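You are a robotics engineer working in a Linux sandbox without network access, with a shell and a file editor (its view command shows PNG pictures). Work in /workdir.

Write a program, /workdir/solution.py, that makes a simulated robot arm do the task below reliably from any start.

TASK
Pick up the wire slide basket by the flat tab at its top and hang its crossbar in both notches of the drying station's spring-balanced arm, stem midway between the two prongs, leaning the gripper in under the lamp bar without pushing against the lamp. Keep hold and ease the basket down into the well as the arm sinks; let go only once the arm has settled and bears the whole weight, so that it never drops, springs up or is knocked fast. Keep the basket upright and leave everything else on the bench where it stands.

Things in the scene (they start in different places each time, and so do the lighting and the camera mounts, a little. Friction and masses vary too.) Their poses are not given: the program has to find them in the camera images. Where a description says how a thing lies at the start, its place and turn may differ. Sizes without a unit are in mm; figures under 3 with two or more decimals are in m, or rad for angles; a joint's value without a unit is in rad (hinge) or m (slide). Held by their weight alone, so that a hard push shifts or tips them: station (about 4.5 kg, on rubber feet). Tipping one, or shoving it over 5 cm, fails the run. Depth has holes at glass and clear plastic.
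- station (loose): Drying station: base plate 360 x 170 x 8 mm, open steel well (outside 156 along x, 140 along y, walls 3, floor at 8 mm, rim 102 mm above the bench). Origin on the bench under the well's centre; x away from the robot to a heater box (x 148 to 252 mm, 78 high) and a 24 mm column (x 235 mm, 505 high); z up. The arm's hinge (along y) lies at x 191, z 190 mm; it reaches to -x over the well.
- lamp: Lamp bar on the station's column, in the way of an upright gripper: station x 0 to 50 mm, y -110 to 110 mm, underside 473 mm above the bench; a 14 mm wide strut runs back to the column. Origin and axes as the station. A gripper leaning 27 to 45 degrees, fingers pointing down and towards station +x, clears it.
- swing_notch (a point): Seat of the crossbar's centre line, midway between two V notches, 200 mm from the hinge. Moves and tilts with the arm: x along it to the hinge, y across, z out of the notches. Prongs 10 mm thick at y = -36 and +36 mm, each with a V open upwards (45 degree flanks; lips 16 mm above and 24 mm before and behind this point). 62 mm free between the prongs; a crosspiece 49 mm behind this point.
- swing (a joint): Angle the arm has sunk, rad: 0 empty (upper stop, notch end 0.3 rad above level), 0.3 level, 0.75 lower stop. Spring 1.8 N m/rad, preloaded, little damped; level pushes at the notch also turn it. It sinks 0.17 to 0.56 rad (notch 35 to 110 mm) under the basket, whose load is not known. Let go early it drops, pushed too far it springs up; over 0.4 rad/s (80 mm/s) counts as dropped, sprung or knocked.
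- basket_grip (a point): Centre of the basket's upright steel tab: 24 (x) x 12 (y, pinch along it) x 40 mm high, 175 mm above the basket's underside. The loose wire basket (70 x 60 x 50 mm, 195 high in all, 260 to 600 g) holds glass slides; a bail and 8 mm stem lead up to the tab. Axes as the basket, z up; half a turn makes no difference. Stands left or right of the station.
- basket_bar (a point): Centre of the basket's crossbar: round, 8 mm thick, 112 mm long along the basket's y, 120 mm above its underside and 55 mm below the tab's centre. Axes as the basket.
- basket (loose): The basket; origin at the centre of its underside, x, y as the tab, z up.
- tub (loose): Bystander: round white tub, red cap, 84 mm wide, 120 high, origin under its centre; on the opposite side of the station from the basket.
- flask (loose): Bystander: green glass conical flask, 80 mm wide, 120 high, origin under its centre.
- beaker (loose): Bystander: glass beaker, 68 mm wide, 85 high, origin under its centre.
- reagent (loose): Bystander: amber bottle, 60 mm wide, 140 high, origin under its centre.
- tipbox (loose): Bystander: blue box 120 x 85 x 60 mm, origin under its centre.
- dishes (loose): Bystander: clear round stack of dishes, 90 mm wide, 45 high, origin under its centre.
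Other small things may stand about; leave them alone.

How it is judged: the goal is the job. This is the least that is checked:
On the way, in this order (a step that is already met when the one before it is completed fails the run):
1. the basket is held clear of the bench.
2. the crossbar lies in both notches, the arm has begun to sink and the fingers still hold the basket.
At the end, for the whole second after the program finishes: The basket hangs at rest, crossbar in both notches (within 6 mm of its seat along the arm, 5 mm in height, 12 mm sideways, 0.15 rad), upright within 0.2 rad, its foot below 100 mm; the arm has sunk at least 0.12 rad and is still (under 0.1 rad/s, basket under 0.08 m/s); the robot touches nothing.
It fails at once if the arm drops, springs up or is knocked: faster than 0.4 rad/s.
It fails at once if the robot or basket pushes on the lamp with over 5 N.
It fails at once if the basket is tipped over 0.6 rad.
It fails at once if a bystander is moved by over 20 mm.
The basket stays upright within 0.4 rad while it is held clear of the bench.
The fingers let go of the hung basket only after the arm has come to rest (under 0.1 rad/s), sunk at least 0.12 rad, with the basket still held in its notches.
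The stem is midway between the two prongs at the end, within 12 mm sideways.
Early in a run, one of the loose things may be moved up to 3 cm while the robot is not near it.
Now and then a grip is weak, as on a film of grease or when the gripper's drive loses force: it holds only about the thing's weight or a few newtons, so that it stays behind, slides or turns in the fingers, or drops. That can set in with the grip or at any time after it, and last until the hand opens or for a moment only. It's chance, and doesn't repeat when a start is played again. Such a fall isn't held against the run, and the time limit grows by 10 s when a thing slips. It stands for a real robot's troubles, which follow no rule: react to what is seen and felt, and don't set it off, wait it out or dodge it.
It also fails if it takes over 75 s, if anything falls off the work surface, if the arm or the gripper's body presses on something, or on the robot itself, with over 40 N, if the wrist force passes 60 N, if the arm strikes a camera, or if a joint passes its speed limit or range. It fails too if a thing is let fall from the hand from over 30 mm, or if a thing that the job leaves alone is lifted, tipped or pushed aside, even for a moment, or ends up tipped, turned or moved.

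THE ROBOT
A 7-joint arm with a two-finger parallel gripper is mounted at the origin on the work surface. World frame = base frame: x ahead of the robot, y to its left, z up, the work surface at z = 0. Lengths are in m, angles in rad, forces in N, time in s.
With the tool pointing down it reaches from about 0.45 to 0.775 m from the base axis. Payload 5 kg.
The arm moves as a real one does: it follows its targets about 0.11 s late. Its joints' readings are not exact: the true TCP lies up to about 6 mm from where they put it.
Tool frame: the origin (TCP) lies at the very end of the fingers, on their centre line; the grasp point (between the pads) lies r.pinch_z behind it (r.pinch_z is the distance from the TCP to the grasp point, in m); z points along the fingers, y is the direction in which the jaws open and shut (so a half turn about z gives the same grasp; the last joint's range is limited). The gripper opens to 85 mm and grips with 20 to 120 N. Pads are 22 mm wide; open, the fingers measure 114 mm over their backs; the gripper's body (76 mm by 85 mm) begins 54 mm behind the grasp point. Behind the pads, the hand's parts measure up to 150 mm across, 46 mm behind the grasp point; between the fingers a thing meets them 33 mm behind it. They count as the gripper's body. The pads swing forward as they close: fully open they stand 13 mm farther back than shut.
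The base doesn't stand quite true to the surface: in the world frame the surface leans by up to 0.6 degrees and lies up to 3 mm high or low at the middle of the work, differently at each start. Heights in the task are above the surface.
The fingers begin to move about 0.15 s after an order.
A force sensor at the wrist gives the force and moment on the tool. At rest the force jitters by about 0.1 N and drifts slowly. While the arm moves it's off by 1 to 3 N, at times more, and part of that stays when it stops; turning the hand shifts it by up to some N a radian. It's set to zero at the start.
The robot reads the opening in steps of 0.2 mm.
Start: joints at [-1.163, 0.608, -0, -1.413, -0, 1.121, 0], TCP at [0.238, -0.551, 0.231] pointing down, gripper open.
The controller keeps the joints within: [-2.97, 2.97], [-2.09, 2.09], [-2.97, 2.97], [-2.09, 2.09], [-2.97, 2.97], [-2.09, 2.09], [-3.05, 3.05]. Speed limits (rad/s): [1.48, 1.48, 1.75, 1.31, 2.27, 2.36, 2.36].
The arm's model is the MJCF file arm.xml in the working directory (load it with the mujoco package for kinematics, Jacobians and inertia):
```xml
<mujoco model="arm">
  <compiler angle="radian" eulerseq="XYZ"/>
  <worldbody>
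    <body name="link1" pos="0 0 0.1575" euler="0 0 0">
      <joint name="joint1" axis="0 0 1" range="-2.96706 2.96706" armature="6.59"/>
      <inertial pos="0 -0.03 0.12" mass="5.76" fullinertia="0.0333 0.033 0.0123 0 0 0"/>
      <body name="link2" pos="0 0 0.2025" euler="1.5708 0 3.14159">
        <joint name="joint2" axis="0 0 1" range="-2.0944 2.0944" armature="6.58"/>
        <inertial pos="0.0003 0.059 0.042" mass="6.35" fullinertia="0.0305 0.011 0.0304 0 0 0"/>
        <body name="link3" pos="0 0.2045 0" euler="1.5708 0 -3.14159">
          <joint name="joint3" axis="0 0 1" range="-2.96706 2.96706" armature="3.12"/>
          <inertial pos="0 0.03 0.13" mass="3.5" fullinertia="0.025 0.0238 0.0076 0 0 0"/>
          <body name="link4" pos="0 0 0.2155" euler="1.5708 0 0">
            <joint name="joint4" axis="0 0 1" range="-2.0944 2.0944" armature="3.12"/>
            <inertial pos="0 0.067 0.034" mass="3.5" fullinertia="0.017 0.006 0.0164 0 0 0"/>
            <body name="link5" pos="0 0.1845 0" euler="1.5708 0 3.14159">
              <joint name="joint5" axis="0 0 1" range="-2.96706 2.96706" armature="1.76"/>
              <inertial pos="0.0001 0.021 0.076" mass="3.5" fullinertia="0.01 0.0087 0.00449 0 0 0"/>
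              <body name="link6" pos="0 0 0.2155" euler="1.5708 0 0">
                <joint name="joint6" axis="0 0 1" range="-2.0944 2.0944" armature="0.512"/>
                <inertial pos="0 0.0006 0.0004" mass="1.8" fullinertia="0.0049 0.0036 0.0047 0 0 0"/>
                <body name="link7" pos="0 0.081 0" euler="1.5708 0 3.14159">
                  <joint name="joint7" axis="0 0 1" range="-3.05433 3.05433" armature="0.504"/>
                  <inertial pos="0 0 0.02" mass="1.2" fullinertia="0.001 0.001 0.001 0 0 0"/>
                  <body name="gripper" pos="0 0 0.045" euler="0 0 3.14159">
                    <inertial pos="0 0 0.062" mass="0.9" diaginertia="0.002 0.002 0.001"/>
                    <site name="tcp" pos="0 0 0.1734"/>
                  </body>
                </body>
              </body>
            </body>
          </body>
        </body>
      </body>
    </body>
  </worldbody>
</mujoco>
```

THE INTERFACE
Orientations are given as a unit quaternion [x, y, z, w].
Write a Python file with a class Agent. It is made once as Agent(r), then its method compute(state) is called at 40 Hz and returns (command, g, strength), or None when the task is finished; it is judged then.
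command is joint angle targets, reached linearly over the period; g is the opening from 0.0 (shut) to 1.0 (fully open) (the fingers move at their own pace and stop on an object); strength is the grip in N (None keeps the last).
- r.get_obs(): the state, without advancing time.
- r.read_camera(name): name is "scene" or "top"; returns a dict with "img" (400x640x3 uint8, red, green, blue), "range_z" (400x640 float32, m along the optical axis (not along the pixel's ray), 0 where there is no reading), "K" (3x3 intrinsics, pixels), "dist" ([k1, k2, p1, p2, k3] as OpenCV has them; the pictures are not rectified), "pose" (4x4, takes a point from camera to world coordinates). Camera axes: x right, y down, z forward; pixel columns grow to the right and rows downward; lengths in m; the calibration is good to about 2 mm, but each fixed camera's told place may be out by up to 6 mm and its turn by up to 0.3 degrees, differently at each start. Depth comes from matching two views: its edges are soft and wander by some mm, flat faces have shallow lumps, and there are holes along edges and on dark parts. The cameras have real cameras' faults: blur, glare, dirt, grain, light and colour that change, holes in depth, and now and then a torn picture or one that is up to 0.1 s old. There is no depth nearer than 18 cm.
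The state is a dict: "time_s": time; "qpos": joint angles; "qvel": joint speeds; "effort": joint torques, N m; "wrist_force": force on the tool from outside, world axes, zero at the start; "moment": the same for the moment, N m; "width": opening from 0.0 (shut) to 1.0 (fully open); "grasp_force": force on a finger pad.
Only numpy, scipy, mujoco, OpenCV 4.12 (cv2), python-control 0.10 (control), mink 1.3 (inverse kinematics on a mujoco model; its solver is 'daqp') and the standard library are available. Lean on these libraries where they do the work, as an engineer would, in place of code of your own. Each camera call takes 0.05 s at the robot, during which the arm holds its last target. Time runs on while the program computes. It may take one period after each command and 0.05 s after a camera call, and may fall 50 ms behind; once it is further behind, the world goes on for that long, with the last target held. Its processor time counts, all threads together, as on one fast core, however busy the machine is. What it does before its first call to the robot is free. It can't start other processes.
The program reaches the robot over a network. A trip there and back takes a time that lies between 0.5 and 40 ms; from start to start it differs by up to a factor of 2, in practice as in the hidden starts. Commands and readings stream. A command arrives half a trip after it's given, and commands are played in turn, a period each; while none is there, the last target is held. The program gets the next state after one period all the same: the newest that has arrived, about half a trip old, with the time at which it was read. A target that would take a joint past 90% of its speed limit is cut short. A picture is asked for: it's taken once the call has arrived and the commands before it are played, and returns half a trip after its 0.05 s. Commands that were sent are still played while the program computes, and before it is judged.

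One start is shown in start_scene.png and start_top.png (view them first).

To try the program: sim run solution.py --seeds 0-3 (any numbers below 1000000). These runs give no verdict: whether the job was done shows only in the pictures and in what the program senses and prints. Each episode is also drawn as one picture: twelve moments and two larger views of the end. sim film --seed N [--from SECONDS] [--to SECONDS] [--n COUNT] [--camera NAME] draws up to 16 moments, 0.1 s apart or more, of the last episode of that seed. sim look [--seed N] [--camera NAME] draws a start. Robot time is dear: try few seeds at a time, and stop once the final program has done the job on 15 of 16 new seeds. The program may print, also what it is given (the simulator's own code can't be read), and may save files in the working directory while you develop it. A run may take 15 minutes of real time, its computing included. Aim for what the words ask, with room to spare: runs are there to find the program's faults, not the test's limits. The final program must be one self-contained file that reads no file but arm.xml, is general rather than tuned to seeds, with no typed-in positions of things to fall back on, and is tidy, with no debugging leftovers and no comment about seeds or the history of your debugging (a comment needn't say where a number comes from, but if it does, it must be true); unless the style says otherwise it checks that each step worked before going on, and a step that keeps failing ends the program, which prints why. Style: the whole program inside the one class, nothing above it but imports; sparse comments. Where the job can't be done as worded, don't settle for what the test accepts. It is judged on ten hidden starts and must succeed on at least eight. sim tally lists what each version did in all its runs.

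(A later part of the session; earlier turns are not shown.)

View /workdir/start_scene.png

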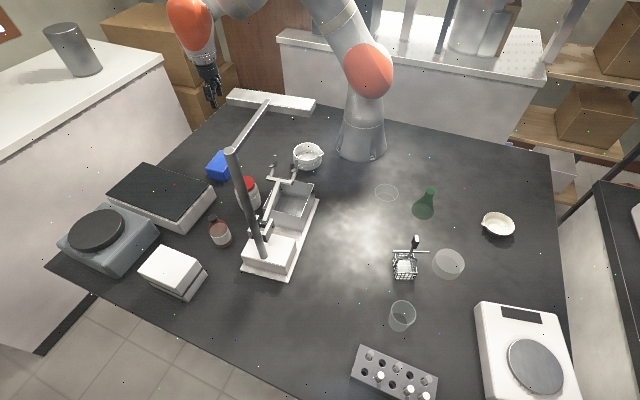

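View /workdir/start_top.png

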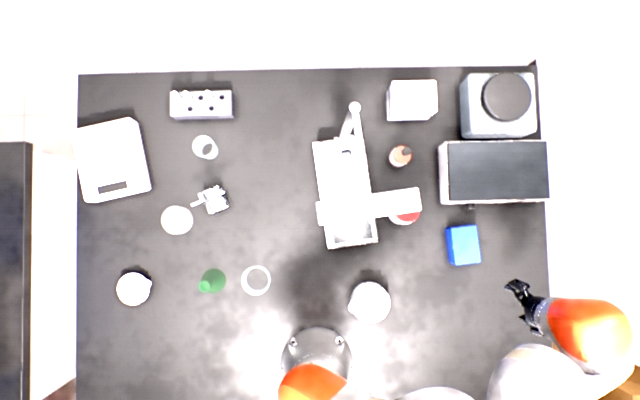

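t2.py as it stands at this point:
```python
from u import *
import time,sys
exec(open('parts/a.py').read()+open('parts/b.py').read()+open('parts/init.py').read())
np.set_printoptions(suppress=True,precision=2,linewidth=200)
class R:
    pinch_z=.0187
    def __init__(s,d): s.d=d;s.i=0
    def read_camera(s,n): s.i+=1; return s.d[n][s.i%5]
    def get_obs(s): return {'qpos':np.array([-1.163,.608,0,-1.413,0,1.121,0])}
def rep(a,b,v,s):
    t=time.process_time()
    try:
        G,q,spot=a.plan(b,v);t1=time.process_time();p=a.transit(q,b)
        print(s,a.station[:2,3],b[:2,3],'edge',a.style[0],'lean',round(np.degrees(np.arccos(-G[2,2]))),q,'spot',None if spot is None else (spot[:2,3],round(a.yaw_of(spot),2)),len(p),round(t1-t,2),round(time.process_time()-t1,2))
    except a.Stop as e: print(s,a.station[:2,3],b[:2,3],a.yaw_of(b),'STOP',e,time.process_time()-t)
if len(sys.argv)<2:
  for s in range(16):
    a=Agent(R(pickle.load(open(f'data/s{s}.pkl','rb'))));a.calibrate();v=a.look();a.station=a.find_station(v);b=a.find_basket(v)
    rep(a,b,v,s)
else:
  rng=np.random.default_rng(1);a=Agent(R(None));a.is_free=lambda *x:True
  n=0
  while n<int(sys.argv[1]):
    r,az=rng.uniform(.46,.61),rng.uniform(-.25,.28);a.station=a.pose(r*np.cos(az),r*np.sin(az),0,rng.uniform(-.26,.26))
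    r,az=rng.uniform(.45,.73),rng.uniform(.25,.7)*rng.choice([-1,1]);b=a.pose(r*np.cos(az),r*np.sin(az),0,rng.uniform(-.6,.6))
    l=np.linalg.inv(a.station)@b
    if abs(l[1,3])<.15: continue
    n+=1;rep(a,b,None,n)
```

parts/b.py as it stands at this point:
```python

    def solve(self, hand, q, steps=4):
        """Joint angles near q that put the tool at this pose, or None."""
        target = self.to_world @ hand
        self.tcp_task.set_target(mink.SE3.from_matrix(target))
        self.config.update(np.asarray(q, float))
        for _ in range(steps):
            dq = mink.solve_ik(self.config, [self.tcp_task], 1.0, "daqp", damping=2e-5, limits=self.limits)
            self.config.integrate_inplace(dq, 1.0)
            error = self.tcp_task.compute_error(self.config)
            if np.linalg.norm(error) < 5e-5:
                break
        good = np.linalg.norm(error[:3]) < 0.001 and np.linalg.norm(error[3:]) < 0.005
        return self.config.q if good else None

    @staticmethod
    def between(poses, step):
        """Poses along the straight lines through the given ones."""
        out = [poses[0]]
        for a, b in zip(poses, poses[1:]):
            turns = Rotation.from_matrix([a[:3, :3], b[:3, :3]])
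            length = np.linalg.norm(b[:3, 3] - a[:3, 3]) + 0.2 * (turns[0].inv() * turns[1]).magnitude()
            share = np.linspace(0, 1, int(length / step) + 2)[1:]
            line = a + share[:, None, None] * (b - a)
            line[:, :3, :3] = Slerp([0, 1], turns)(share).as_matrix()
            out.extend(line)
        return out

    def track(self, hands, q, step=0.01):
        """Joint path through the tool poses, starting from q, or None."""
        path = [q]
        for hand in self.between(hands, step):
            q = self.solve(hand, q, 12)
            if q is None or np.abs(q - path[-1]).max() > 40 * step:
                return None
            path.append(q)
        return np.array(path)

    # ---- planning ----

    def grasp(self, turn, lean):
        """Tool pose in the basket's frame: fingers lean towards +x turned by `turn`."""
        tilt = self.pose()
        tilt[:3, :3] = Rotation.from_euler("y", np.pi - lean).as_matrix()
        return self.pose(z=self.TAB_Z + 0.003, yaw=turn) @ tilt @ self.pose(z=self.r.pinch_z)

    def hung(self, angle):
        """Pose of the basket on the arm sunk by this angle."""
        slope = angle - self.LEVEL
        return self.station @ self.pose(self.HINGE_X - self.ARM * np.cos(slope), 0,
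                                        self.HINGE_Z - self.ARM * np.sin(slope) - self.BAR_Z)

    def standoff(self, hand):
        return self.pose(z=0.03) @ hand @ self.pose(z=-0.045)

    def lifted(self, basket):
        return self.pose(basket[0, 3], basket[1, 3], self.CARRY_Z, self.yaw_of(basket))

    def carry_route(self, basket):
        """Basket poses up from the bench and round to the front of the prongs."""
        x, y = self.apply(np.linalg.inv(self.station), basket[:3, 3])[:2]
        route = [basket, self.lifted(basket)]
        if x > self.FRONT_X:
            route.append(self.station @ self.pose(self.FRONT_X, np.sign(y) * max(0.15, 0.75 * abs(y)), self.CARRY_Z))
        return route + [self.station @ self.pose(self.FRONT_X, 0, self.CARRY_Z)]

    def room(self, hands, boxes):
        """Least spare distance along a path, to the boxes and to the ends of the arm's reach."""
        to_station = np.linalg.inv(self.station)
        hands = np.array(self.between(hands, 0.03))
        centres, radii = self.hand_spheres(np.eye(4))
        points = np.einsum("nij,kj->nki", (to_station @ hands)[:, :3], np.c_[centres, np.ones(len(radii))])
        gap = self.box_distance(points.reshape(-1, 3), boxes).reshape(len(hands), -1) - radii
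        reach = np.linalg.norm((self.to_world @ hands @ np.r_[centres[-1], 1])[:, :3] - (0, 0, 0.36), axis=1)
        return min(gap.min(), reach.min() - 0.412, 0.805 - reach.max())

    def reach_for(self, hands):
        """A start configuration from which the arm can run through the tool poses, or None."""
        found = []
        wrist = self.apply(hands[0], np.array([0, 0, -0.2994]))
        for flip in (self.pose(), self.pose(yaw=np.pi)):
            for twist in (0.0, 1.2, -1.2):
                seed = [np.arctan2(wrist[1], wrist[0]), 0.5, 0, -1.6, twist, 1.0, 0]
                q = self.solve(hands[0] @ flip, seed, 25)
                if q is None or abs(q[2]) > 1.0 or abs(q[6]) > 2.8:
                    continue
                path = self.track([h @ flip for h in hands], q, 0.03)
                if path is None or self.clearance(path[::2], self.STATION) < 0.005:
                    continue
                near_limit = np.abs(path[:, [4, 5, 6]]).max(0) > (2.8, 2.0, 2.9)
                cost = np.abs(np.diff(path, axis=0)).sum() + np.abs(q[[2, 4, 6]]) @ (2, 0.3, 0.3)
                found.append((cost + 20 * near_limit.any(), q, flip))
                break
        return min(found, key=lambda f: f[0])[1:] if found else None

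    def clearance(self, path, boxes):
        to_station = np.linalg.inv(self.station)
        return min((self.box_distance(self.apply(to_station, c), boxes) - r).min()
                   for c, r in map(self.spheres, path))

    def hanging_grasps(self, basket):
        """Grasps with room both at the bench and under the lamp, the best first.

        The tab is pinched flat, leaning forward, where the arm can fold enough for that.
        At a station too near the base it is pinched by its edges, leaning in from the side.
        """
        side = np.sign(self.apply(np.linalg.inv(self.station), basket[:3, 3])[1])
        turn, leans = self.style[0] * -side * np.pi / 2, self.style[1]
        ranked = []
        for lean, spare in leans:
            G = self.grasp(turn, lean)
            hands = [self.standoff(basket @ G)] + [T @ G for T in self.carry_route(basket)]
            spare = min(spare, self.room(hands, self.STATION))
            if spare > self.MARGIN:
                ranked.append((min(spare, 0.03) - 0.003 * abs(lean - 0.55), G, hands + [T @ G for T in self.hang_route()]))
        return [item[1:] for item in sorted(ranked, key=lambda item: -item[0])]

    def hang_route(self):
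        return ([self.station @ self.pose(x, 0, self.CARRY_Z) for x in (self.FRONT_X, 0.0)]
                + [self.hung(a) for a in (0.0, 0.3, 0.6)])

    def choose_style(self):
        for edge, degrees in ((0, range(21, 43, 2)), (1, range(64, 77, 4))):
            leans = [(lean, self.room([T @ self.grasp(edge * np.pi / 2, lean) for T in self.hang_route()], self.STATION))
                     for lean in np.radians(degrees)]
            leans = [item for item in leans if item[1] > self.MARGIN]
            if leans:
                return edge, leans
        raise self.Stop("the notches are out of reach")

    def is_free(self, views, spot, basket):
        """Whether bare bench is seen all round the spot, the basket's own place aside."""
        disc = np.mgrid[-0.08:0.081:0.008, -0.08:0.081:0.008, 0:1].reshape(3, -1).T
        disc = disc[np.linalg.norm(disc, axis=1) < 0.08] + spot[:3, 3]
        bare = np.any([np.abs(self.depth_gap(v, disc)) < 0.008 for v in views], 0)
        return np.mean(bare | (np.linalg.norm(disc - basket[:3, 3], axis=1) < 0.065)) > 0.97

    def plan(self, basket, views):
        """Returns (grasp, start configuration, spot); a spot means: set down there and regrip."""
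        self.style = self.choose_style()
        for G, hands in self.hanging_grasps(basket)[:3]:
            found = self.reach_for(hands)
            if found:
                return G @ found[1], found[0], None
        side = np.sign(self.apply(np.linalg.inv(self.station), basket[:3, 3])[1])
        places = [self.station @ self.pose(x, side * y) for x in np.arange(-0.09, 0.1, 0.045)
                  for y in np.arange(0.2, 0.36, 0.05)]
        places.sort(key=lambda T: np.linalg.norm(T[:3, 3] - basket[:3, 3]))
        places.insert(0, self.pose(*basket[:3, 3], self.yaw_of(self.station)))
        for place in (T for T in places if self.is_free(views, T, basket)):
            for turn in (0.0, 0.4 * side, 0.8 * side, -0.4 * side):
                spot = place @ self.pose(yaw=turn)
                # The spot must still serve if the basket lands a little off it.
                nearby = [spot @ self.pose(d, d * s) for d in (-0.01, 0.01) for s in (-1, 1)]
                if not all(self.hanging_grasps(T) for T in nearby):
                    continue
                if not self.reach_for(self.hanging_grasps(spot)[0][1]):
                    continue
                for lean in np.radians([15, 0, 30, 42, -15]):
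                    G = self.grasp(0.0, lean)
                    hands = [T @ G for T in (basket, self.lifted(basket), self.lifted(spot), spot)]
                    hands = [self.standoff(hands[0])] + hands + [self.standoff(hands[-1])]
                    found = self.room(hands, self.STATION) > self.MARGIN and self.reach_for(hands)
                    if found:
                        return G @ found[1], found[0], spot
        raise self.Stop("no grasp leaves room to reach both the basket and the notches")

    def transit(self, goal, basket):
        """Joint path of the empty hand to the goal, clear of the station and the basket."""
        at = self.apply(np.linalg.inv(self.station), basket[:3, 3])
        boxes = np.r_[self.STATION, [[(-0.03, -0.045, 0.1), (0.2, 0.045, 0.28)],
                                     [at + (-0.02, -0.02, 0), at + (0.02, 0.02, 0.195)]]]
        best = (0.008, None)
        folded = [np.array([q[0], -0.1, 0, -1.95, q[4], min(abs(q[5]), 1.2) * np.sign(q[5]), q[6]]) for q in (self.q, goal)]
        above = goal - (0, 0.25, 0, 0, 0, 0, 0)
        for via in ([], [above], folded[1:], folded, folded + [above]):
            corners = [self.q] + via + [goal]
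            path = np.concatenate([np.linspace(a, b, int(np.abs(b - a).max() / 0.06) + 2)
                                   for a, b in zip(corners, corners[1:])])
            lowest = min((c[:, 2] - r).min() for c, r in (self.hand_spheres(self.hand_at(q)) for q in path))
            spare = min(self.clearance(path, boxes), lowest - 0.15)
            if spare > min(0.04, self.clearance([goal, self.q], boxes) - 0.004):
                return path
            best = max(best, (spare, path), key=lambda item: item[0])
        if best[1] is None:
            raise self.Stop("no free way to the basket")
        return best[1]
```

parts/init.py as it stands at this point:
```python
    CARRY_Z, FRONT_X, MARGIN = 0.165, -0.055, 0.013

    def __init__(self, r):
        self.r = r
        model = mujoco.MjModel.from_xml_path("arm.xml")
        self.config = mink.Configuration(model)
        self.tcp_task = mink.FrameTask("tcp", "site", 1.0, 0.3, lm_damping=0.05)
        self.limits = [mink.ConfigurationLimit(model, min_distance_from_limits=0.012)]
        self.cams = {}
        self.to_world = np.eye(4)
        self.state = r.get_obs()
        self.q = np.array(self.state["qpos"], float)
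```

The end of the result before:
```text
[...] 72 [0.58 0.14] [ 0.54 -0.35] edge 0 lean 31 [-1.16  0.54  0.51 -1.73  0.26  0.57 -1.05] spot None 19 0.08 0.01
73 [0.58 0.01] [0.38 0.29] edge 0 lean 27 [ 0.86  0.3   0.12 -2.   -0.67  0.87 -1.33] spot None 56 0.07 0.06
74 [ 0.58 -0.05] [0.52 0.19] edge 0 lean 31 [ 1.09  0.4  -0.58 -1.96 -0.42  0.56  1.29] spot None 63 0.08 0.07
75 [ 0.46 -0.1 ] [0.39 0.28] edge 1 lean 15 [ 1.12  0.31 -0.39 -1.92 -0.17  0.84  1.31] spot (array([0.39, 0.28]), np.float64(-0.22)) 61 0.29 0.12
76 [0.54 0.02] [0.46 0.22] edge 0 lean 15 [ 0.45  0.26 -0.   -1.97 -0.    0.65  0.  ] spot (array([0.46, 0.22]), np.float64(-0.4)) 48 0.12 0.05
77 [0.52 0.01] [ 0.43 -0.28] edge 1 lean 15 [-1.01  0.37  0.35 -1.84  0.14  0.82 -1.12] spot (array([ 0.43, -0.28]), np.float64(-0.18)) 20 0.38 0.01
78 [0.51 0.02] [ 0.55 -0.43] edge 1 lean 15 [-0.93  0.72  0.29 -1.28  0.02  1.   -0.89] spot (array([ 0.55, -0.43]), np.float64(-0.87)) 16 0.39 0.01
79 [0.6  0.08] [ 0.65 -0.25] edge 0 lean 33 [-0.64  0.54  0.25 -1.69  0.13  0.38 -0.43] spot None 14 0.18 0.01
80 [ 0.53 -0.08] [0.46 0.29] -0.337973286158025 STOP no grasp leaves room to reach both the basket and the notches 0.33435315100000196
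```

```bash
cd /workdir; python - <<'E'
s=open('parts/b.py').read()
a=s.index('    def standoff'); b=s.index('    def reach_for')
s=s[:a]+'''    def standoff(self, hand):
        return self.pose(z=0.035) @ hand @ self.pose(z=-0.035)

    def lifted(self, basket):
        return self.pose(basket[0, 3], basket[1, 3], self.CARRY_Z, self.yaw_of(basket))

    def side_of(self, basket):
        return np.sign(self.apply(np.linalg.inv(self.station), basket[:3, 3])[1])

    def front(self, G, y=0.0):
        """Basket pose before the prongs, turned so that a sideways wrist stays far enough out."""
        return self.station @ self.pose(self.FRONT_X, y, self.CARRY_Z, -0.2 * G[1, 2])

    def carry_route(self, basket, G):
        """Basket poses up from the bench and round to the front of the prongs."""
        x, y = self.apply(np.linalg.inv(self.station), basket[:3, 3])[:2]
        corner = [self.front(G, y)] if x > self.FRONT_X else []
        return [basket, self.lifted(basket)] + corner + [self.front(G)]

    def hang_route(self, G):
        return [self.front(G), self.station @ self.pose(z=self.CARRY_Z)] + [self.hung(a) for a in (0, 0.3, 0.6)]

    def room(self, hands, slack=0.0):
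        """Least spare distance along a path, to the station and to the ends of the arm's reach."""
        hands = np.array(self.between(hands, 0.03))
        centres, radii = self.hand_spheres(np.eye(4))
        centres = np.c_[centres, np.ones(len(radii))]
        points = np.einsum("nij,kj->nki", (np.linalg.inv(self.station) @ hands)[:, :3], centres)
        gap = self.box_distance(points.reshape(-1, 3), self.STATION).reshape(len(hands), -1) - radii
        reach = np.linalg.norm((self.to_world @ hands @ centres[-1])[:, :3] - (0, 0, 0.36), axis=1)
        return min(gap.min(), reach.min() - 0.4125 + slack, 0.808 - reach.max() + slack)

'''+s[b:]
a=s.index('    def hanging_grasps'); b=s.index('    def is_free')
s=s[:a]+'''    def lamp_grasps(self, side):
        """The grasps that have room under the lamp, each with its spare distance.

        The tab is pinched flat, leaning forward, wherever the elbow can fold enough for that.
        At a station too near the base it is pinched by its edges, leaning in from the side.
        """
        flat = [self.grasp(0.0, lean) for lean in np.radians(np.arange(20, 41, 1.5))]
        edge = [self.grasp(-side * np.pi / 2, lean) for lean in np.radians([62, 65, 68, 72])]
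        rated = [[(G, self.room([T @ G for T in self.hang_route(G)])) for G in kind] for kind in (flat, edge)]
        for margin in (self.MARGIN, self.MARGIN / 3):
            for kind in rated:
                roomy = [item for item in kind if item[1] > margin]
                if roomy:
                    return roomy
        raise self.Stop("the notches are out of the arm's reach")

    def hanging_grasps(self, basket, grasps):
        """Those grasps that also have room to fetch the basket, with their paths, the best first."""
        ranked = []
        for G, spare in grasps:
            hands = [self.standoff(basket @ G)] + [T @ G for T in self.carry_route(basket, G)]
            fetch = self.room(hands, 0.009)
            if fetch > min(spare - 1e-6, self.MARGIN):
                merit = min(spare, fetch + 0.005, 0.03) + 0.003 * spare
                ranked.append((merit, G, hands + [T @ G for T in self.hang_route(G)]))
        return [item[1:] for item in sorted(ranked, key=lambda item: -item[0])]

'''+s[b:]
a=s.index('        self.style = self.choose_style()'); b=s.index('    def transit')
s=s[:a]+'''        side = self.side_of(basket)
        grasps = self.lamp_grasps(side)
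        for G, hands in self.hanging_grasps(basket, grasps)[:3]:
            found = self.reach_for(hands)
            if found:
                return G @ found[1], found[0], None
        places = [self.station @ self.pose(x, side * y) for x in np.arange(-0.09, 0.1, 0.045)
                  for y in np.arange(0.2, 0.36, 0.05)]
        places.sort(key=lambda T: np.linalg.norm(T[:3, 3] - basket[:3, 3]))
        places.insert(0, self.pose(*basket[:3, 3], self.yaw_of(self.station)))
        for place in (T for T in places if self.is_free(views, T, basket)):
            for turn in (0.0, 0.4 * side, 0.8 * side, -0.4 * side):
                spot = place @ self.pose(yaw=turn)
                onward = self.hanging_grasps(spot, grasps)
                # The spot must still serve if the basket lands a little off it.
                nearby = (spot @ self.pose(x, y) for x in (-0.01, 0.01) for y in (-0.01, 0.01))
                if not (onward and all(self.hanging_grasps(T, grasps) for T in nearby)
                        and self.reach_for(onward[0][1])):
                    continue
                for lean in np.radians([15, 0, 30, 42, -15]):
                    G = self.grasp(0.0, lean)
                    hands = [T @ G for T in (basket, self.lifted(basket), self.lifted(spot), spot)]
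                    hands = [self.standoff(hands[0])] + hands + [self.standoff(hands[-1])]
                    found = self.room(hands) > self.MARGIN and self.reach_for(hands)
                    if found:
                        return G @ found[1], found[0], spot
        raise self.Stop("no grasp leaves room to reach both the basket and the notches")

'''+s[b:]
open('parts/b.py','w').write(s)
E
sed -i 's/min_distance_from_limits=0.012/min_distance_from_limits=0.007/' parts/init.py
sed -i "s/'edge',a.style\[0\],//" t2.py
export OMP_NUM_THREADS=1; python t2.py; python t2.py 200 > o.txt; grep STOP o.txt; grep -c "spot None" o.txt; grep -c 'lean [67]' o.txt; awk '{print $(NF-1)}' o.txt | sort -n | tail -5
```

```text
0 [0.49 0.04] [ 0.51 -0.23] 0.0828570873897496 STOP the notches are out of the arm's reach 0.08093463400000012
1 [0.57 0.02] [ 0.63 -0.28] lean 30 [-0.68  0.56  0.24 -1.66  0.12  0.44 -0.45] spot None 13 0.22 0.01
2 [0.56 0.07] [ 0.51 -0.17] lean 26 [-0.51  0.26  0.15 -2.06  0.19  0.39 -0.38] spot None 14 0.08 0.01
3 [0.47 0.  ] [ 0.49 -0.22] lean 72 [-0.91  1.09  0.09 -1.15  0.8   1.85  0.69] spot None 15 0.17 0.01
4 [ 0.53 -0.01] [ 0.5  -0.22] lean 24 [-0.7   0.3   0.22 -1.97  0.2   0.5  -0.56] spot None 12 0.22 0.0
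5 [0.54 0.01] [0.55 0.25] lean 24 [ 0.89  0.49 -0.4  -1.73 -0.19  0.66  0.96] spot None 60 0.07 0.06
6 [0.48 0.06] [0.55 0.24] lean 72 [ 1.08  1.38 -0.87 -0.79 -0.21  1.85  2.01] spot None 78 0.07 0.07
7 [ 0.54 -0.02] [ 0.48 -0.33] lean 26 [-1.22  0.53  0.52 -1.73  0.24  0.75 -1.28] spot None 23 0.08 0.01
8 [0.56 0.02] [0.47 0.38] lean 29 [ 1.1   0.41 -0.35 -1.89 -0.25  0.44  0.73] spot None 62 0.1 0.08
9 [0.5  0.07] [0.53 0.34] lean 72 [ 1.07  1.11 -0.11 -1.11 -0.97  1.66 -0.85] spot None 74 0.08 0.07
10 [ 0.6 -0. ] [ 0.62 -0.17] lean 35 [-0.91  0.55  0.57 -1.78  0.31  0.46 -1.03] spot None 19 0.09 0.01
11 [0.54 0.1 ] [0.39 0.23] lean 15 [ 1.01  0.27 -0.35 -2.01 -0.21  0.77  1.22] spot (array([0.39, 0.23]), np.float64(-0.64)) 59 0.18 0.07
12 [0.49 0.14] [ 0.6  -0.27] -0.4149486331062746 STOP no grasp leaves room to reach both the basket and the notches 0.34071840800000075
13 [0.59 0.04] [ 0.69 -0.2 ] lean 15 [-0.28  0.7  -0.01 -1.29 -0.    0.89  0.03] spot (array([ 0.69, -0.2 ]), np.float64(-0.12)) 16 0.46 0.01
14 [ 0.52 -0.1 ] [0.63 0.34] -0.0033077077665621744 STOP no grasp leaves room to reach both the basket and the notches 0.20333087600000255
15 [0.49 0.08] [0.54 0.23] lean 72 [ 1.15  1.34 -0.88 -0.93 -0.21  1.74  2.04] spot None 79 0.09 0.11
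1 [0.52 0.13] [0.66 0.27] 0.39324311258453004 STOP no grasp leaves room to reach both the basket and the notches 8.900990223
14 [0.46 0.09] [ 0.51 -0.21] 0.22960444233328947 STOP the notches are out of the arm's reach 0.0282653719999999
22 [0.48 0.01] [0.44 0.3 ] -0.4211423719551449 STOP no free way to the basket 0.34039449600000005
28 [0.48 0.11] [ 0.41 -0.34] 0.4188534262311264 STOP the notches are out of the arm's reach 0.02975598499999954
44 [0.47 0.04] [ 0.45 -0.13] 0.09162968159598073 STOP the notches are out of the arm's reach 0.02693082999999774
54 [0.5  0.06] [ 0.48 -0.26] -0.17877136483849576 STOP the notches are out of the arm's reach 0.02970570200000111
59 [ 0.54 -0.1 ] [0.55 0.26] 0.4270947532600117 STOP no free way to the basket 0.14337921099999917
60 [ 0.49 -0.08] [0.41 0.28] -0.22497958102546362 STOP the notches are out of the arm's reach 0.031966410999999084
66 [ 0.46 -0.07] [0.44 0.18] -0.29374507406807465 STOP the notches are out of the arm's reach 0.027825476000000293
69 [0.52 0.11] [ 0.5  -0.27] 0.11763416159853646 STOP no grasp leaves room to reach both the basket and the notches 0.31441078399999967
71 [ 0.48 -0.04] [0.55 0.46] 0.39181052269421895 STOP the notches are out of the arm's reach 0.029504159999998336
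80 [ 0.53 -0.08] [0.46 0.29] -0.337973286158025 STOP no grasp leaves room to reach both the basket and the notches 0.3873747349999981
96 [0.5  0.07] [ 0.44 -0.12] -0.199521072406818 STOP no grasp leaves room to reach both the basket and the notches 0.19907859299999942
97 [0.5  0.09] [0.6  0.27] -0.2429768239450017 STOP no free way to the basket 1.3240238439999992
101 [ 0.48 -0.01] [ 0.52 -0.3 ] 0.09832937125043018 STOP the notches are out of the arm's reach 0.029319442000002027
106 [ 0.46 -0.04] [0.61 0.28] 0.42961297658544784 STOP the notches are out of the arm's reach 0.03290852699999647
112 [ 0.46 -0.08] [0.58 0.21] -0.4435142475446753 STOP the notches are out of the arm's reach 0.03599671599999965
120 [ 0.47 -0.09] [0.55 0.4 ] 0.552777312021497 STOP the notches are out of the arm's reach 0.045793939999995814
125 [0.5  0.08] [ 0.42 -0.3 ] 0.13961004408503808 STOP no grasp leaves room to reach both the basket and the notches 0.47890047900000354
134 [0.53 0.13] [ 0.54 -0.44] 0.050791801780976864 STOP no grasp leaves room to reach both the basket and the notches 1.2886484559999971
137 [ 0.49 -0.11] [0.48 0.4 ] -0.1246722448694581 STOP the notches are out of the arm's reach 0.025382028999999307
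149 [0.48 0.06] [0.55 0.31] 0.5474849053820681 STOP no free way to the basket 0.1802032729999965
162 [0.49 0.  ] [0.62 0.34] 0.5095663983174786 STOP no free way to the basket 0.19252105500000027
163 [0.48 0.02] [0.59 0.32] 0.39253123139911983 STOP no free way to the basket 0.1827656520000005
178 [ 0.46 -0.1 ] [0.52 0.36] 0.19033785352320765 STOP the notches are out of the arm's reach 0.029882600000000537
181 [0.54 0.1 ] [ 0.5  -0.23] -0.17828493692525654 STOP no grasp leaves room to reach both the basket and the notches 0.6236396940000049
189 [0.47 0.05] [0.41 0.3 ] 0.27800505984215856 STOP no free way to the basket 0.17562439799999652
110
33
0.89
0.9
0.95
1.01
1.13
```

```bash
cd /workdir; python - <<'E'
s=open('parts/b.py').read()
s=s.replace("-0.2 * G[1, 2])","0.2 * G[1, 2])")
s=s.replace("""        for via in ([], [above], folded[1:], folded, folded + [above]):""","""        for via in ([], [above], folded[1:], folded, folded + [above], folded + [high, above]):""")
s=s.replace("""        above = goal - (0, 0.25, 0, 0, 0, 0, 0)
""","""        above, high = goal - (0, 0.25, 0, 0, 0, 0, 0), np.r_[goal[0], -0.1, goal[2:]]
""")
open('parts/b.py','w').write(s)
E
export OMP_NUM_THREADS=1; python t2.py; python t2.py 200 > o.txt; grep STOP o.txt; grep -c "spot None" o.txt; grep -c 'lean [67]' o.txt; awk '{print $(NF-1)}' o.txt | sort -n | tail -5
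```

```text
0 [0.49 0.04] [ 0.51 -0.23] lean 72 [-1.08  1.36  0.83 -0.83  0.19  1.94 -2.1 ] spot None 43 0.16 0.08
1 [0.57 0.02] [ 0.63 -0.28] lean 30 [-0.68  0.56  0.24 -1.66  0.12  0.44 -0.45] spot None 13 0.09 0.0
2 [0.56 0.07] [ 0.51 -0.17] lean 26 [-0.51  0.26  0.15 -2.06  0.19  0.39 -0.38] spot None 14 0.08 0.0
3 [0.47 0.  ] [ 0.49 -0.22] lean 72 [-1.28  1.26  0.86 -1.15  0.24  1.65 -2.1 ] spot None 42 0.09 0.04
4 [ 0.53 -0.01] [ 0.5  -0.22] lean 24 [-0.7   0.3   0.22 -1.97  0.2   0.5  -0.56] spot None 12 0.1 0.01
5 [0.54 0.01] [0.55 0.25] lean 24 [ 0.89  0.49 -0.4  -1.73 -0.19  0.66  0.96] spot None 60 0.07 0.06
6 [0.48 0.06] [0.55 0.24] lean 72 [ 0.82  1.24 -0.08 -0.79 -0.84  2.   -0.86] spot None 95 0.09 0.16
7 [ 0.54 -0.02] [ 0.48 -0.33] lean 26 [-1.22  0.53  0.52 -1.73  0.24  0.75 -1.28] spot None 23 0.14 0.01
8 [0.56 0.02] [0.47 0.38] lean 29 [ 1.1   0.41 -0.35 -1.89 -0.25  0.44  0.73] spot None 62 0.09 0.07
9 [0.5  0.07] [0.53 0.34] lean 72 [ 1.07  1.11 -0.11 -1.11 -0.97  1.66 -0.85] spot None 74 0.11 0.09
10 [ 0.6 -0. ] [ 0.62 -0.17] lean 35 [-0.91  0.55  0.57 -1.78  0.31  0.46 -1.03] spot None 19 0.12 0.01
11 [0.54 0.1 ] [0.39 0.23] lean 15 [ 1.01  0.27 -0.35 -2.01 -0.21  0.77  1.22] spot (array([0.39, 0.23]), np.float64(-0.64)) 59 0.37 0.16
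12 [0.49 0.14] [ 0.6  -0.27] lean 72 [-1.25  1.35  0.97 -1.    0.24  1.46 -1.92] spot None 39 0.1 0.03
13 [0.59 0.04] [ 0.69 -0.2 ] lean 15 [-0.28  0.7  -0.01 -1.29 -0.    0.89  0.03] spot (array([ 0.69, -0.2 ]), np.float64(-0.12)) 16 0.22 0.01
14 [ 0.52 -0.1 ] [0.63 0.34] -0.0033077077665621744 STOP no grasp leaves room to reach both the basket and the notches 0.21502966999999984
15 [0.49 0.08] [0.54 0.23] 0.10205186838257095 STOP no free way to the basket 2.744941161
1 [0.52 0.13] [0.66 0.27] 0.39324311258453004 STOP no grasp leaves room to reach both the basket and the notches 6.965506409
22 [0.48 0.01] [0.44 0.3 ] -0.4211423719551449 STOP no free way to the basket 0.7692030229999993
24 [ 0.49 -0.02] [0.62 0.28] 0.1503137812981281 STOP no free way to the basket 4.684714859
59 [ 0.54 -0.1 ] [0.55 0.26] 0.4270947532600117 STOP no free way to the basket 0.4167051189999995
69 [0.52 0.11] [ 0.5  -0.27] 0.11763416159853646 STOP no grasp leaves room to reach both the basket and the notches 0.6638679480000036
80 [ 0.53 -0.08] [0.46 0.29] -0.337973286158025 STOP no grasp leaves room to reach both the basket and the notches 0.36919900400000216
91 [0.5  0.07] [0.54 0.23] 0.05278361155482614 STOP no free way to the basket 3.4815546030000064
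97 [0.5  0.09] [0.6  0.27] -0.2429768239450017 STOP no free way to the basket 2.3904419800000056
106 [ 0.46 -0.04] [0.61 0.28] 0.42961297658544784 STOP no free way to the basket 0.5978168820000036
112 [ 0.46 -0.08] [0.58 0.21] -0.4435142475446753 STOP no free way to the basket 0.255349355000007
134 [0.53 0.13] [ 0.54 -0.44] 0.050791801780976864 STOP no grasp leaves room to reach both the basket and the notches 1.6657452270000022
163 [0.48 0.02] [0.59 0.32] 0.39253123139911983 STOP no free way to the basket 0.2606501110000039
178 [ 0.46 -0.1 ] [0.52 0.36] 0.19033785352320765 STOP no free way to the basket 1.348252200999994
181 [0.54 0.1 ] [ 0.5  -0.23] -0.17828493692525654 STOP no grasp leaves room to reach both the basket and the notches 1.2764215140000061
189 [0.47 0.05] [0.41 0.3 ] 0.27800505984215856 STOP no free way to the basket 0.4441113130000076
113
36
3.27
3.35
3.9
4.29
4.54
```

```bash
cd /workdir; python - <<'E'
s=open('parts/b.py').read()
s=s.replace("self.pose(z=0.035) @ hand @ self.pose(z=-0.035)","self.pose(z=0.06) @ hand @ self.pose(z=-0.035)")
a=s.index('        for margin in (self.MARGIN, self.MARGIN / 3)'); b=s.index('    def hanging_grasps')
s=s[:a]+'''        tiers = [[item for item in kind if item[1] > margin]
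                 for margin in (self.MARGIN, self.MARGIN / 3) for kind in rated]
        return [tier for tier in tiers if tier]

'''+s[b:]
s=s.replace('"""The grasps that have room under the lamp, each with its spare distance.','"""Sets of (grasp, spare distance) with room under the lamp, in order of preference.')
s=s.replace("merit = min(spare, fetch + 0.005, 0.03) + 0.003 * spare","merit = min(spare, fetch + 0.005, 0.028) - 0.001 * G[2, 2]")
s=s.replace("for lean in np.radians([62, 65, 68, 72])","for lean in np.radians([63, 66, 69])")
a=s.index('    def plan('); b=s.index('    def transit')
s=s[:a]+'''    def spots(self, basket, views, grasps):
        """Free places on the bench from which the basket can be hung, the nearest first."""
        side = self.side_of(basket)
        places = [self.station @ self.pose(x, side * y) for x in (-0.08, -0.02, 0.04, 0.1) for y in (0.2, 0.26, 0.32)]
        places.sort(key=lambda T: np.linalg.norm(T[:3, 3] - basket[:3, 3]))
        places.insert(0, self.pose(*basket[:3, 3], self.yaw_of(self.station)))
        for place in (T for T in places if self.is_free(views, T, basket)):
            for turn in (0.0, 0.4 * side, 0.8 * side, -0.4 * side):
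                spot = place @ self.pose(yaw=turn)
                # The spot must still serve if the basket lands a little off it.
                nearby = (spot @ self.pose(x, y) for x in (-0.01, 0.01) for y in (-0.01, 0.01))
                onward = self.hanging_grasps(spot, grasps)
                if onward and all(self.hanging_grasps(T, grasps) for T in nearby) and self.reach_for(onward[0][1]):
                    yield spot

    def plan(self, basket, views):
        """Returns (grasp, start configuration, spot); a spot means: set down there and regrip."""
        for grasps in self.lamp_grasps(self.side_of(basket)):
            for G, hands in self.hanging_grasps(basket, grasps)[:3]:
                found = self.reach_for(hands)
                if found:
                    return G @ found[1], found[0], None
            for spot in self.spots(basket, views, grasps):
                for lean in np.radians([15, 0, 30, 42, -15]):
                    G = self.grasp(0.0, lean)
                    hands = [T @ G for T in (basket, self.lifted(basket), self.lifted(spot), spot)]
                    hands = [self.standoff(hands[0])] + hands + [self.standoff(hands[-1])]
                    found = self.room(hands, 0.005) > self.MARGIN and self.reach_for(hands)
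                    if found:
                        return G @ found[1], found[0], spot
        raise self.Stop("no grasp leaves room to reach both the basket and the notches")

'''+s[b:]
open('parts/b.py','w').write(s)
E
export OMP_NUM_THREADS=1; python t2.py; python t2.py 200 > o.txt; grep STOP o.txt; grep -c "spot None" o.txt; grep -c 'lean [67]' o.txt; awk '{print $(NF-1)}' o.txt | sort -n | tail -5
```

```text
0 [0.49 0.04] [ 0.51 -0.23] lean 69 [-1.08  1.29  0.82 -0.86  0.19  1.92 -2.09] spot None 42 0.13 0.05
1 [0.57 0.02] [ 0.63 -0.28] lean 30 [-0.67  0.52  0.23 -1.64  0.13  0.5  -0.45] spot None 12 0.11 0.01
2 [0.56 0.07] [ 0.51 -0.17] lean 26 [-0.49  0.21  0.12 -2.04  0.18  0.46 -0.37] spot None 13 0.13 0.0
3 [0.47 0.  ] [ 0.49 -0.22] lean 69 [-1.27  1.19  0.85 -1.17  0.26  1.64 -2.08] spot None 42 0.08 0.03
4 [ 0.53 -0.01] [ 0.5  -0.22] lean 24 [-0.69  0.26  0.2  -1.95  0.2   0.56 -0.55] spot None 11 0.15 0.01
5 [0.54 0.01] [0.55 0.25] lean 24 [ 0.88  0.45 -0.38 -1.71 -0.21  0.72  0.95] spot None 60 0.06 0.06
6 [0.48 0.06] [0.55 0.24] lean 69 [ 0.81  1.18 -0.06 -0.82 -0.83  1.99 -0.87] spot None 92 0.16 0.3
7 [ 0.54 -0.02] [ 0.48 -0.33] lean 26 [-1.21  0.49  0.5  -1.71  0.26  0.81 -1.27] spot None 23 0.17 0.02
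8 [0.56 0.02] [0.47 0.38] lean 29 [ 1.08  0.36 -0.33 -1.87 -0.27  0.5   0.73] spot None 61 0.18 0.14
9 [0.5  0.07] [0.53 0.34] lean 69 [ 1.05  1.04 -0.09 -1.12 -0.96  1.66 -0.89] spot None 72 0.17 0.25
10 [ 0.6 -0. ] [ 0.62 -0.17] lean 32 [-0.82  0.49  0.47 -1.72  0.29  0.58 -0.96] spot None 17 0.18 0.01
11 [0.54 0.1 ] [0.39 0.23] lean 15 [ 0.99  0.22 -0.33 -1.98 -0.22  0.84  1.22] spot (array([0.39, 0.23]), np.float64(-0.64)) 57 0.28 0.11
12 [0.49 0.14] [ 0.6  -0.27] lean 69 [-0.89  1.08  0.09 -1.02  0.97  1.69  0.93] spot None 24 0.16 0.03
13 [0.59 0.04] [ 0.69 -0.2 ] lean 15 [-0.28  0.67 -0.01 -1.27 -0.    0.94  0.03] spot (array([ 0.69, -0.2 ]), np.float64(-0.12)) 16 0.23 0.01
14 [ 0.52 -0.1 ] [0.63 0.34] lean 15 [ 0.67  0.69 -0.18 -1.25 -0.03  0.98  0.56] spot (array([0.63, 0.34]), np.float64(0.58)) 60 0.54 0.12
15 [0.49 0.08] [0.54 0.23] 0.10205186838257095 STOP no free way to the basket 1.996616675999995
1 [0.52 0.13] [0.66 0.27] 0.39324311258453004 STOP no grasp leaves room to reach both the basket and the notches 19.628712038
24 [ 0.49 -0.02] [0.62 0.28] 0.1503137812981281 STOP no free way to the basket 3.453967054999996
59 [ 0.54 -0.1 ] [0.55 0.26] 0.4270947532600117 STOP no free way to the basket 0.31240207399999775
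91 [0.5  0.07] [0.54 0.23] 0.05278361155482614 STOP no free way to the basket 2.2280797989999925
106 [ 0.46 -0.04] [0.61 0.28] 0.42961297658544784 STOP no free way to the basket 0.4189473020000065
112 [ 0.46 -0.08] [0.58 0.21] -0.4435142475446753 STOP no free way to the basket 0.49301006000000314
162 [0.49 0.  ] [0.62 0.34] 0.5095663983174786 STOP no free way to the basket 1.738199269000006
163 [0.48 0.02] [0.59 0.32] 0.39253123139911983 STOP no free way to the basket 0.2803427399999947
178 [ 0.46 -0.1 ] [0.52 0.36] 0.19033785352320765 STOP no free way to the basket 0.7022342399999957
189 [0.47 0.05] [0.41 0.3 ] 0.27800505984215856 STOP no free way to the basket 0.43074998899999173
115
38
2.37
2.7
2.84
3.03
4.13
```

```bash
cd /workdir; cat > t3.py <<'E'
import sys; sys.argv=['x','0']; exec(open('t2.py').read())
for st,bb in [((.491,.0837,0,-.236),(.5356,.2339,0,.1)),((.54,-.1,0,.2),(.55,.26,0,.427)),((.47,.05,0,0),(.41,.3,0,.278)),((.52,.13,0,0.1),(.66,.27,0,.39)),((.52,.13,0,-0.2),(.66,.27,0,.39))]:
    a.station=a.pose(*st);b=a.pose(*bb)
    for gr in a.lamp_grasps(1):
        print([(round(np.degrees(np.arccos(-G[2,2]))),round(s*1e3)) for G,s in gr], len(a.hanging_grasps(b,gr)))
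    try: G,q,sp=a.plan(b,None)
    except Exception as e: print(e);continue
    print(q,sp is None,a.clearance([q],a.STATION))
    try:a.transit(q,b)
    except Exception as e: print(e)
E
OMP_NUM_THREADS=1 python t3.py
```

```text
[(63, 17), (66, 25), (69, 34)] 3
[(63, 17), (66, 25), (69, 34)] 3
[ 0.77  0.31 -0.29 -1.94 -0.28  0.43  0.64] False 0.04755327294469888
no free way to the basket
[(24, 14), (26, 17), (28, 21), (29, 20), (30, 14)] 0
[(63, 17), (66, 25), (69, 34)] 3
[(22, 7), (23, 10), (24, 14), (26, 17), (28, 21), (29, 20), (30, 14), (32, 8)] 2
[(63, 17), (66, 25), (69, 34)] 3
[ 0.94  1.01 -0.09 -1.19 -0.95  1.67 -0.85] True 0.3060406886230823
[(63, 17), (66, 25), (69, 34)] 3
[(63, 17), (66, 25), (69, 34)] 3
[ 1.09  0.99 -0.06 -1.23 -0.74  1.86 -0.66] True 0.23026038806885732
[(24, 14)] 0
[(63, 17), (66, 25), (69, 34)] 3
[(22, 7), (23, 10), (24, 14), (26, 10)] 0
[(63, 17), (66, 25), (69, 34)] 3
[ 1.06  1.39 -0.97 -0.69 -0.21  1.58  1.81] True 0.13973423577602914
[(24, 14), (26, 17), (28, 17)] 0
[(63, 17), (66, 25), (69, 34)] 0
[(22, 7), (23, 10), (24, 14), (26, 17), (28, 17), (29, 11), (30, 5)] 0
[(63, 17), (66, 25), (69, 34)] 0
no grasp leaves room to reach both the basket and the notches
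```

```bash
cd /workdir; python - <<'E'
s=open('parts/b.py').read()
a=s.index('    def reach_for'); b=s.index('    def clearance')
s=s[:a]+'''    def reach_for(self, hands):
        """(start configuration, half turn or none) to run through the tool poses, or None."""
        found = []
        wrist = self.apply(hands[0], np.array([0, 0, -0.2994]))
        bearing = np.arctan2(wrist[1], wrist[0])
        across = hands[0][:2, 2] @ (-np.sin(bearing), np.cos(bearing))
        for swivel, twist in ((0.0, across), (across, 0.0)):
            seed = [bearing - 0.4 * swivel, 0.6, swivel, -1.5, twist, 0.8 + abs(across), 0]
            flip = self.pose(yaw=np.pi * (self.hand_at(seed)[:3, 1] @ hands[0][:3, 1] < 0))
            q = self.solve(hands[0] @ flip, seed, 25)
            path = None if q is None else self.track([h @ flip for h in hands], q, 0.03)
            if path is None or self.clearance(path[::2], self.STATION) < 0.004:
                continue
            bend = np.abs(path[:, 5])
            strain = max(bend.max() - 1.9, 0) + max(0.25 - bend.min(), 0)
            found.append((np.abs(np.diff(path, axis=0)).sum() + abs(q[2]) + 20 * strain, q, flip))
        return min(found, key=lambda f: f[0])[1:] if found else None

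'''+s[b:]
a=s.index('        folded = ['); b=s.index('            corners = ')
s=s[:a]+'''        outward = np.eye(7)[0] * 0.4 * self.side_of(basket)
        folded = [np.array([q[0] + 0.4 * q[2], -0.1, 0, -1.95, 0, 1.29, q[6]]) for q in (self.q, goal)]
        above = goal - (0, 0.25, 0, 0, 0, 0, 0)
        for via in ([], [above], folded[1:], folded, folded + [above],
                    [folded[0], folded[1] + outward, above + outward]):
'''+s[b:]
open('parts/b.py','w').write(s)
E
export OMP_NUM_THREADS=1; python t2.py; python t2.py 200 > o.txt; grep STOP o.txt; grep -c "spot None" o.txt; grep -c 'lean [67]' o.txt; awk '{print $(NF-1)}' o.txt | sort -n | tail -5
```

```text
0 [0.49 0.04] [ 0.51 -0.23] lean 69 [-0.94  1.19  0.41 -0.86  0.49  1.98  0.88] spot None 22 0.23 0.03
1 [0.57 0.02] [ 0.63 -0.28] lean 30 [-0.63  0.52  0.17 -1.64  0.19  0.5  -0.5 ] spot None 12 0.19 0.01
2 [0.56 0.07] [ 0.51 -0.17] lean 26 [-0.48  0.21  0.11 -2.04  0.19  0.46 -0.38] spot None 13 0.1 0.01
3 [0.47 0.  ] [ 0.49 -0.22] lean 69 [-1.1   1.07  0.46 -1.17  0.54  1.72  0.87] spot None 22 0.14 0.03
4 [ 0.53 -0.01] [ 0.5  -0.22] lean 24 [-0.64  0.25  0.15 -1.95  0.23  0.57 -0.58] spot None 11 0.15 0.01
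5 [0.54 0.01] [0.55 0.25] lean 24 [ 0.79  0.44 -0.26 -1.71 -0.29  0.73  1.02] spot None 56 0.2 0.18
6 [0.48 0.06] [0.55 0.24] lean 69 [ 0.96  1.21 -0.46 -0.82 -0.54  1.89 -1.  ] spot None 70 0.22 0.2
7 [ 0.54 -0.02] [ 0.48 -0.33] lean 26 [-1.08  0.46  0.33 -1.71  0.38  0.83 -1.36] spot None 24 0.15 0.02
8 [0.56 0.02] [0.47 0.38] lean 29 [ 1.    0.36 -0.24 -1.87 -0.34  0.51  0.78] spot None 50 0.19 0.13
9 [0.5  0.07] [0.53 0.34] lean 69 [ 1.26  1.1  -0.5  -1.12 -0.65  1.51 -1.03] spot None 73 0.2 0.22
10 [ 0.6 -0. ] [ 0.62 -0.17] lean 32 [-0.95  0.54  0.66 -1.72  0.1   0.56 -0.81] spot None 15 0.19 0.01
11 [0.54 0.1 ] [0.39 0.23] lean 15 [ 0.92  0.22 -0.25 -1.98 -0.24  0.84  1.25] spot (array([0.39, 0.23]), np.float64(-0.64)) 57 0.32 0.1
12 [0.49 0.14] [ 0.6  -0.27] lean 69 [-1.08  1.14  0.5  -1.02  0.65  1.56  1.06] spot None 25 0.18 0.03
13 [0.59 0.04] [ 0.69 -0.2 ] lean 15 [-0.28  0.67 -0.01 -1.27 -0.    0.94  0.03] spot (array([ 0.69, -0.2 ]), np.float64(-0.12)) 16 0.53 0.01
14 [ 0.52 -0.1 ] [0.63 0.34] lean 15 [ 0.65  0.69 -0.16 -1.25 -0.05  0.98  0.57] spot (array([0.63, 0.34]), np.float64(0.58)) 59 0.34 0.08
15 [0.49 0.08] [0.54 0.23] lean 30 [ 0.86  0.33 -0.41 -1.96 -0.15  0.4   0.53] spot (array([0.46, 0.3 ]), np.float64(0.16)) 61 0.79 0.11
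1 [0.52 0.13] [0.66 0.27] 0.39324311258453004 STOP no grasp leaves room to reach both the basket and the notches 20.184025801
120
42
2.13
2.31
2.47
2.61
2.67
```

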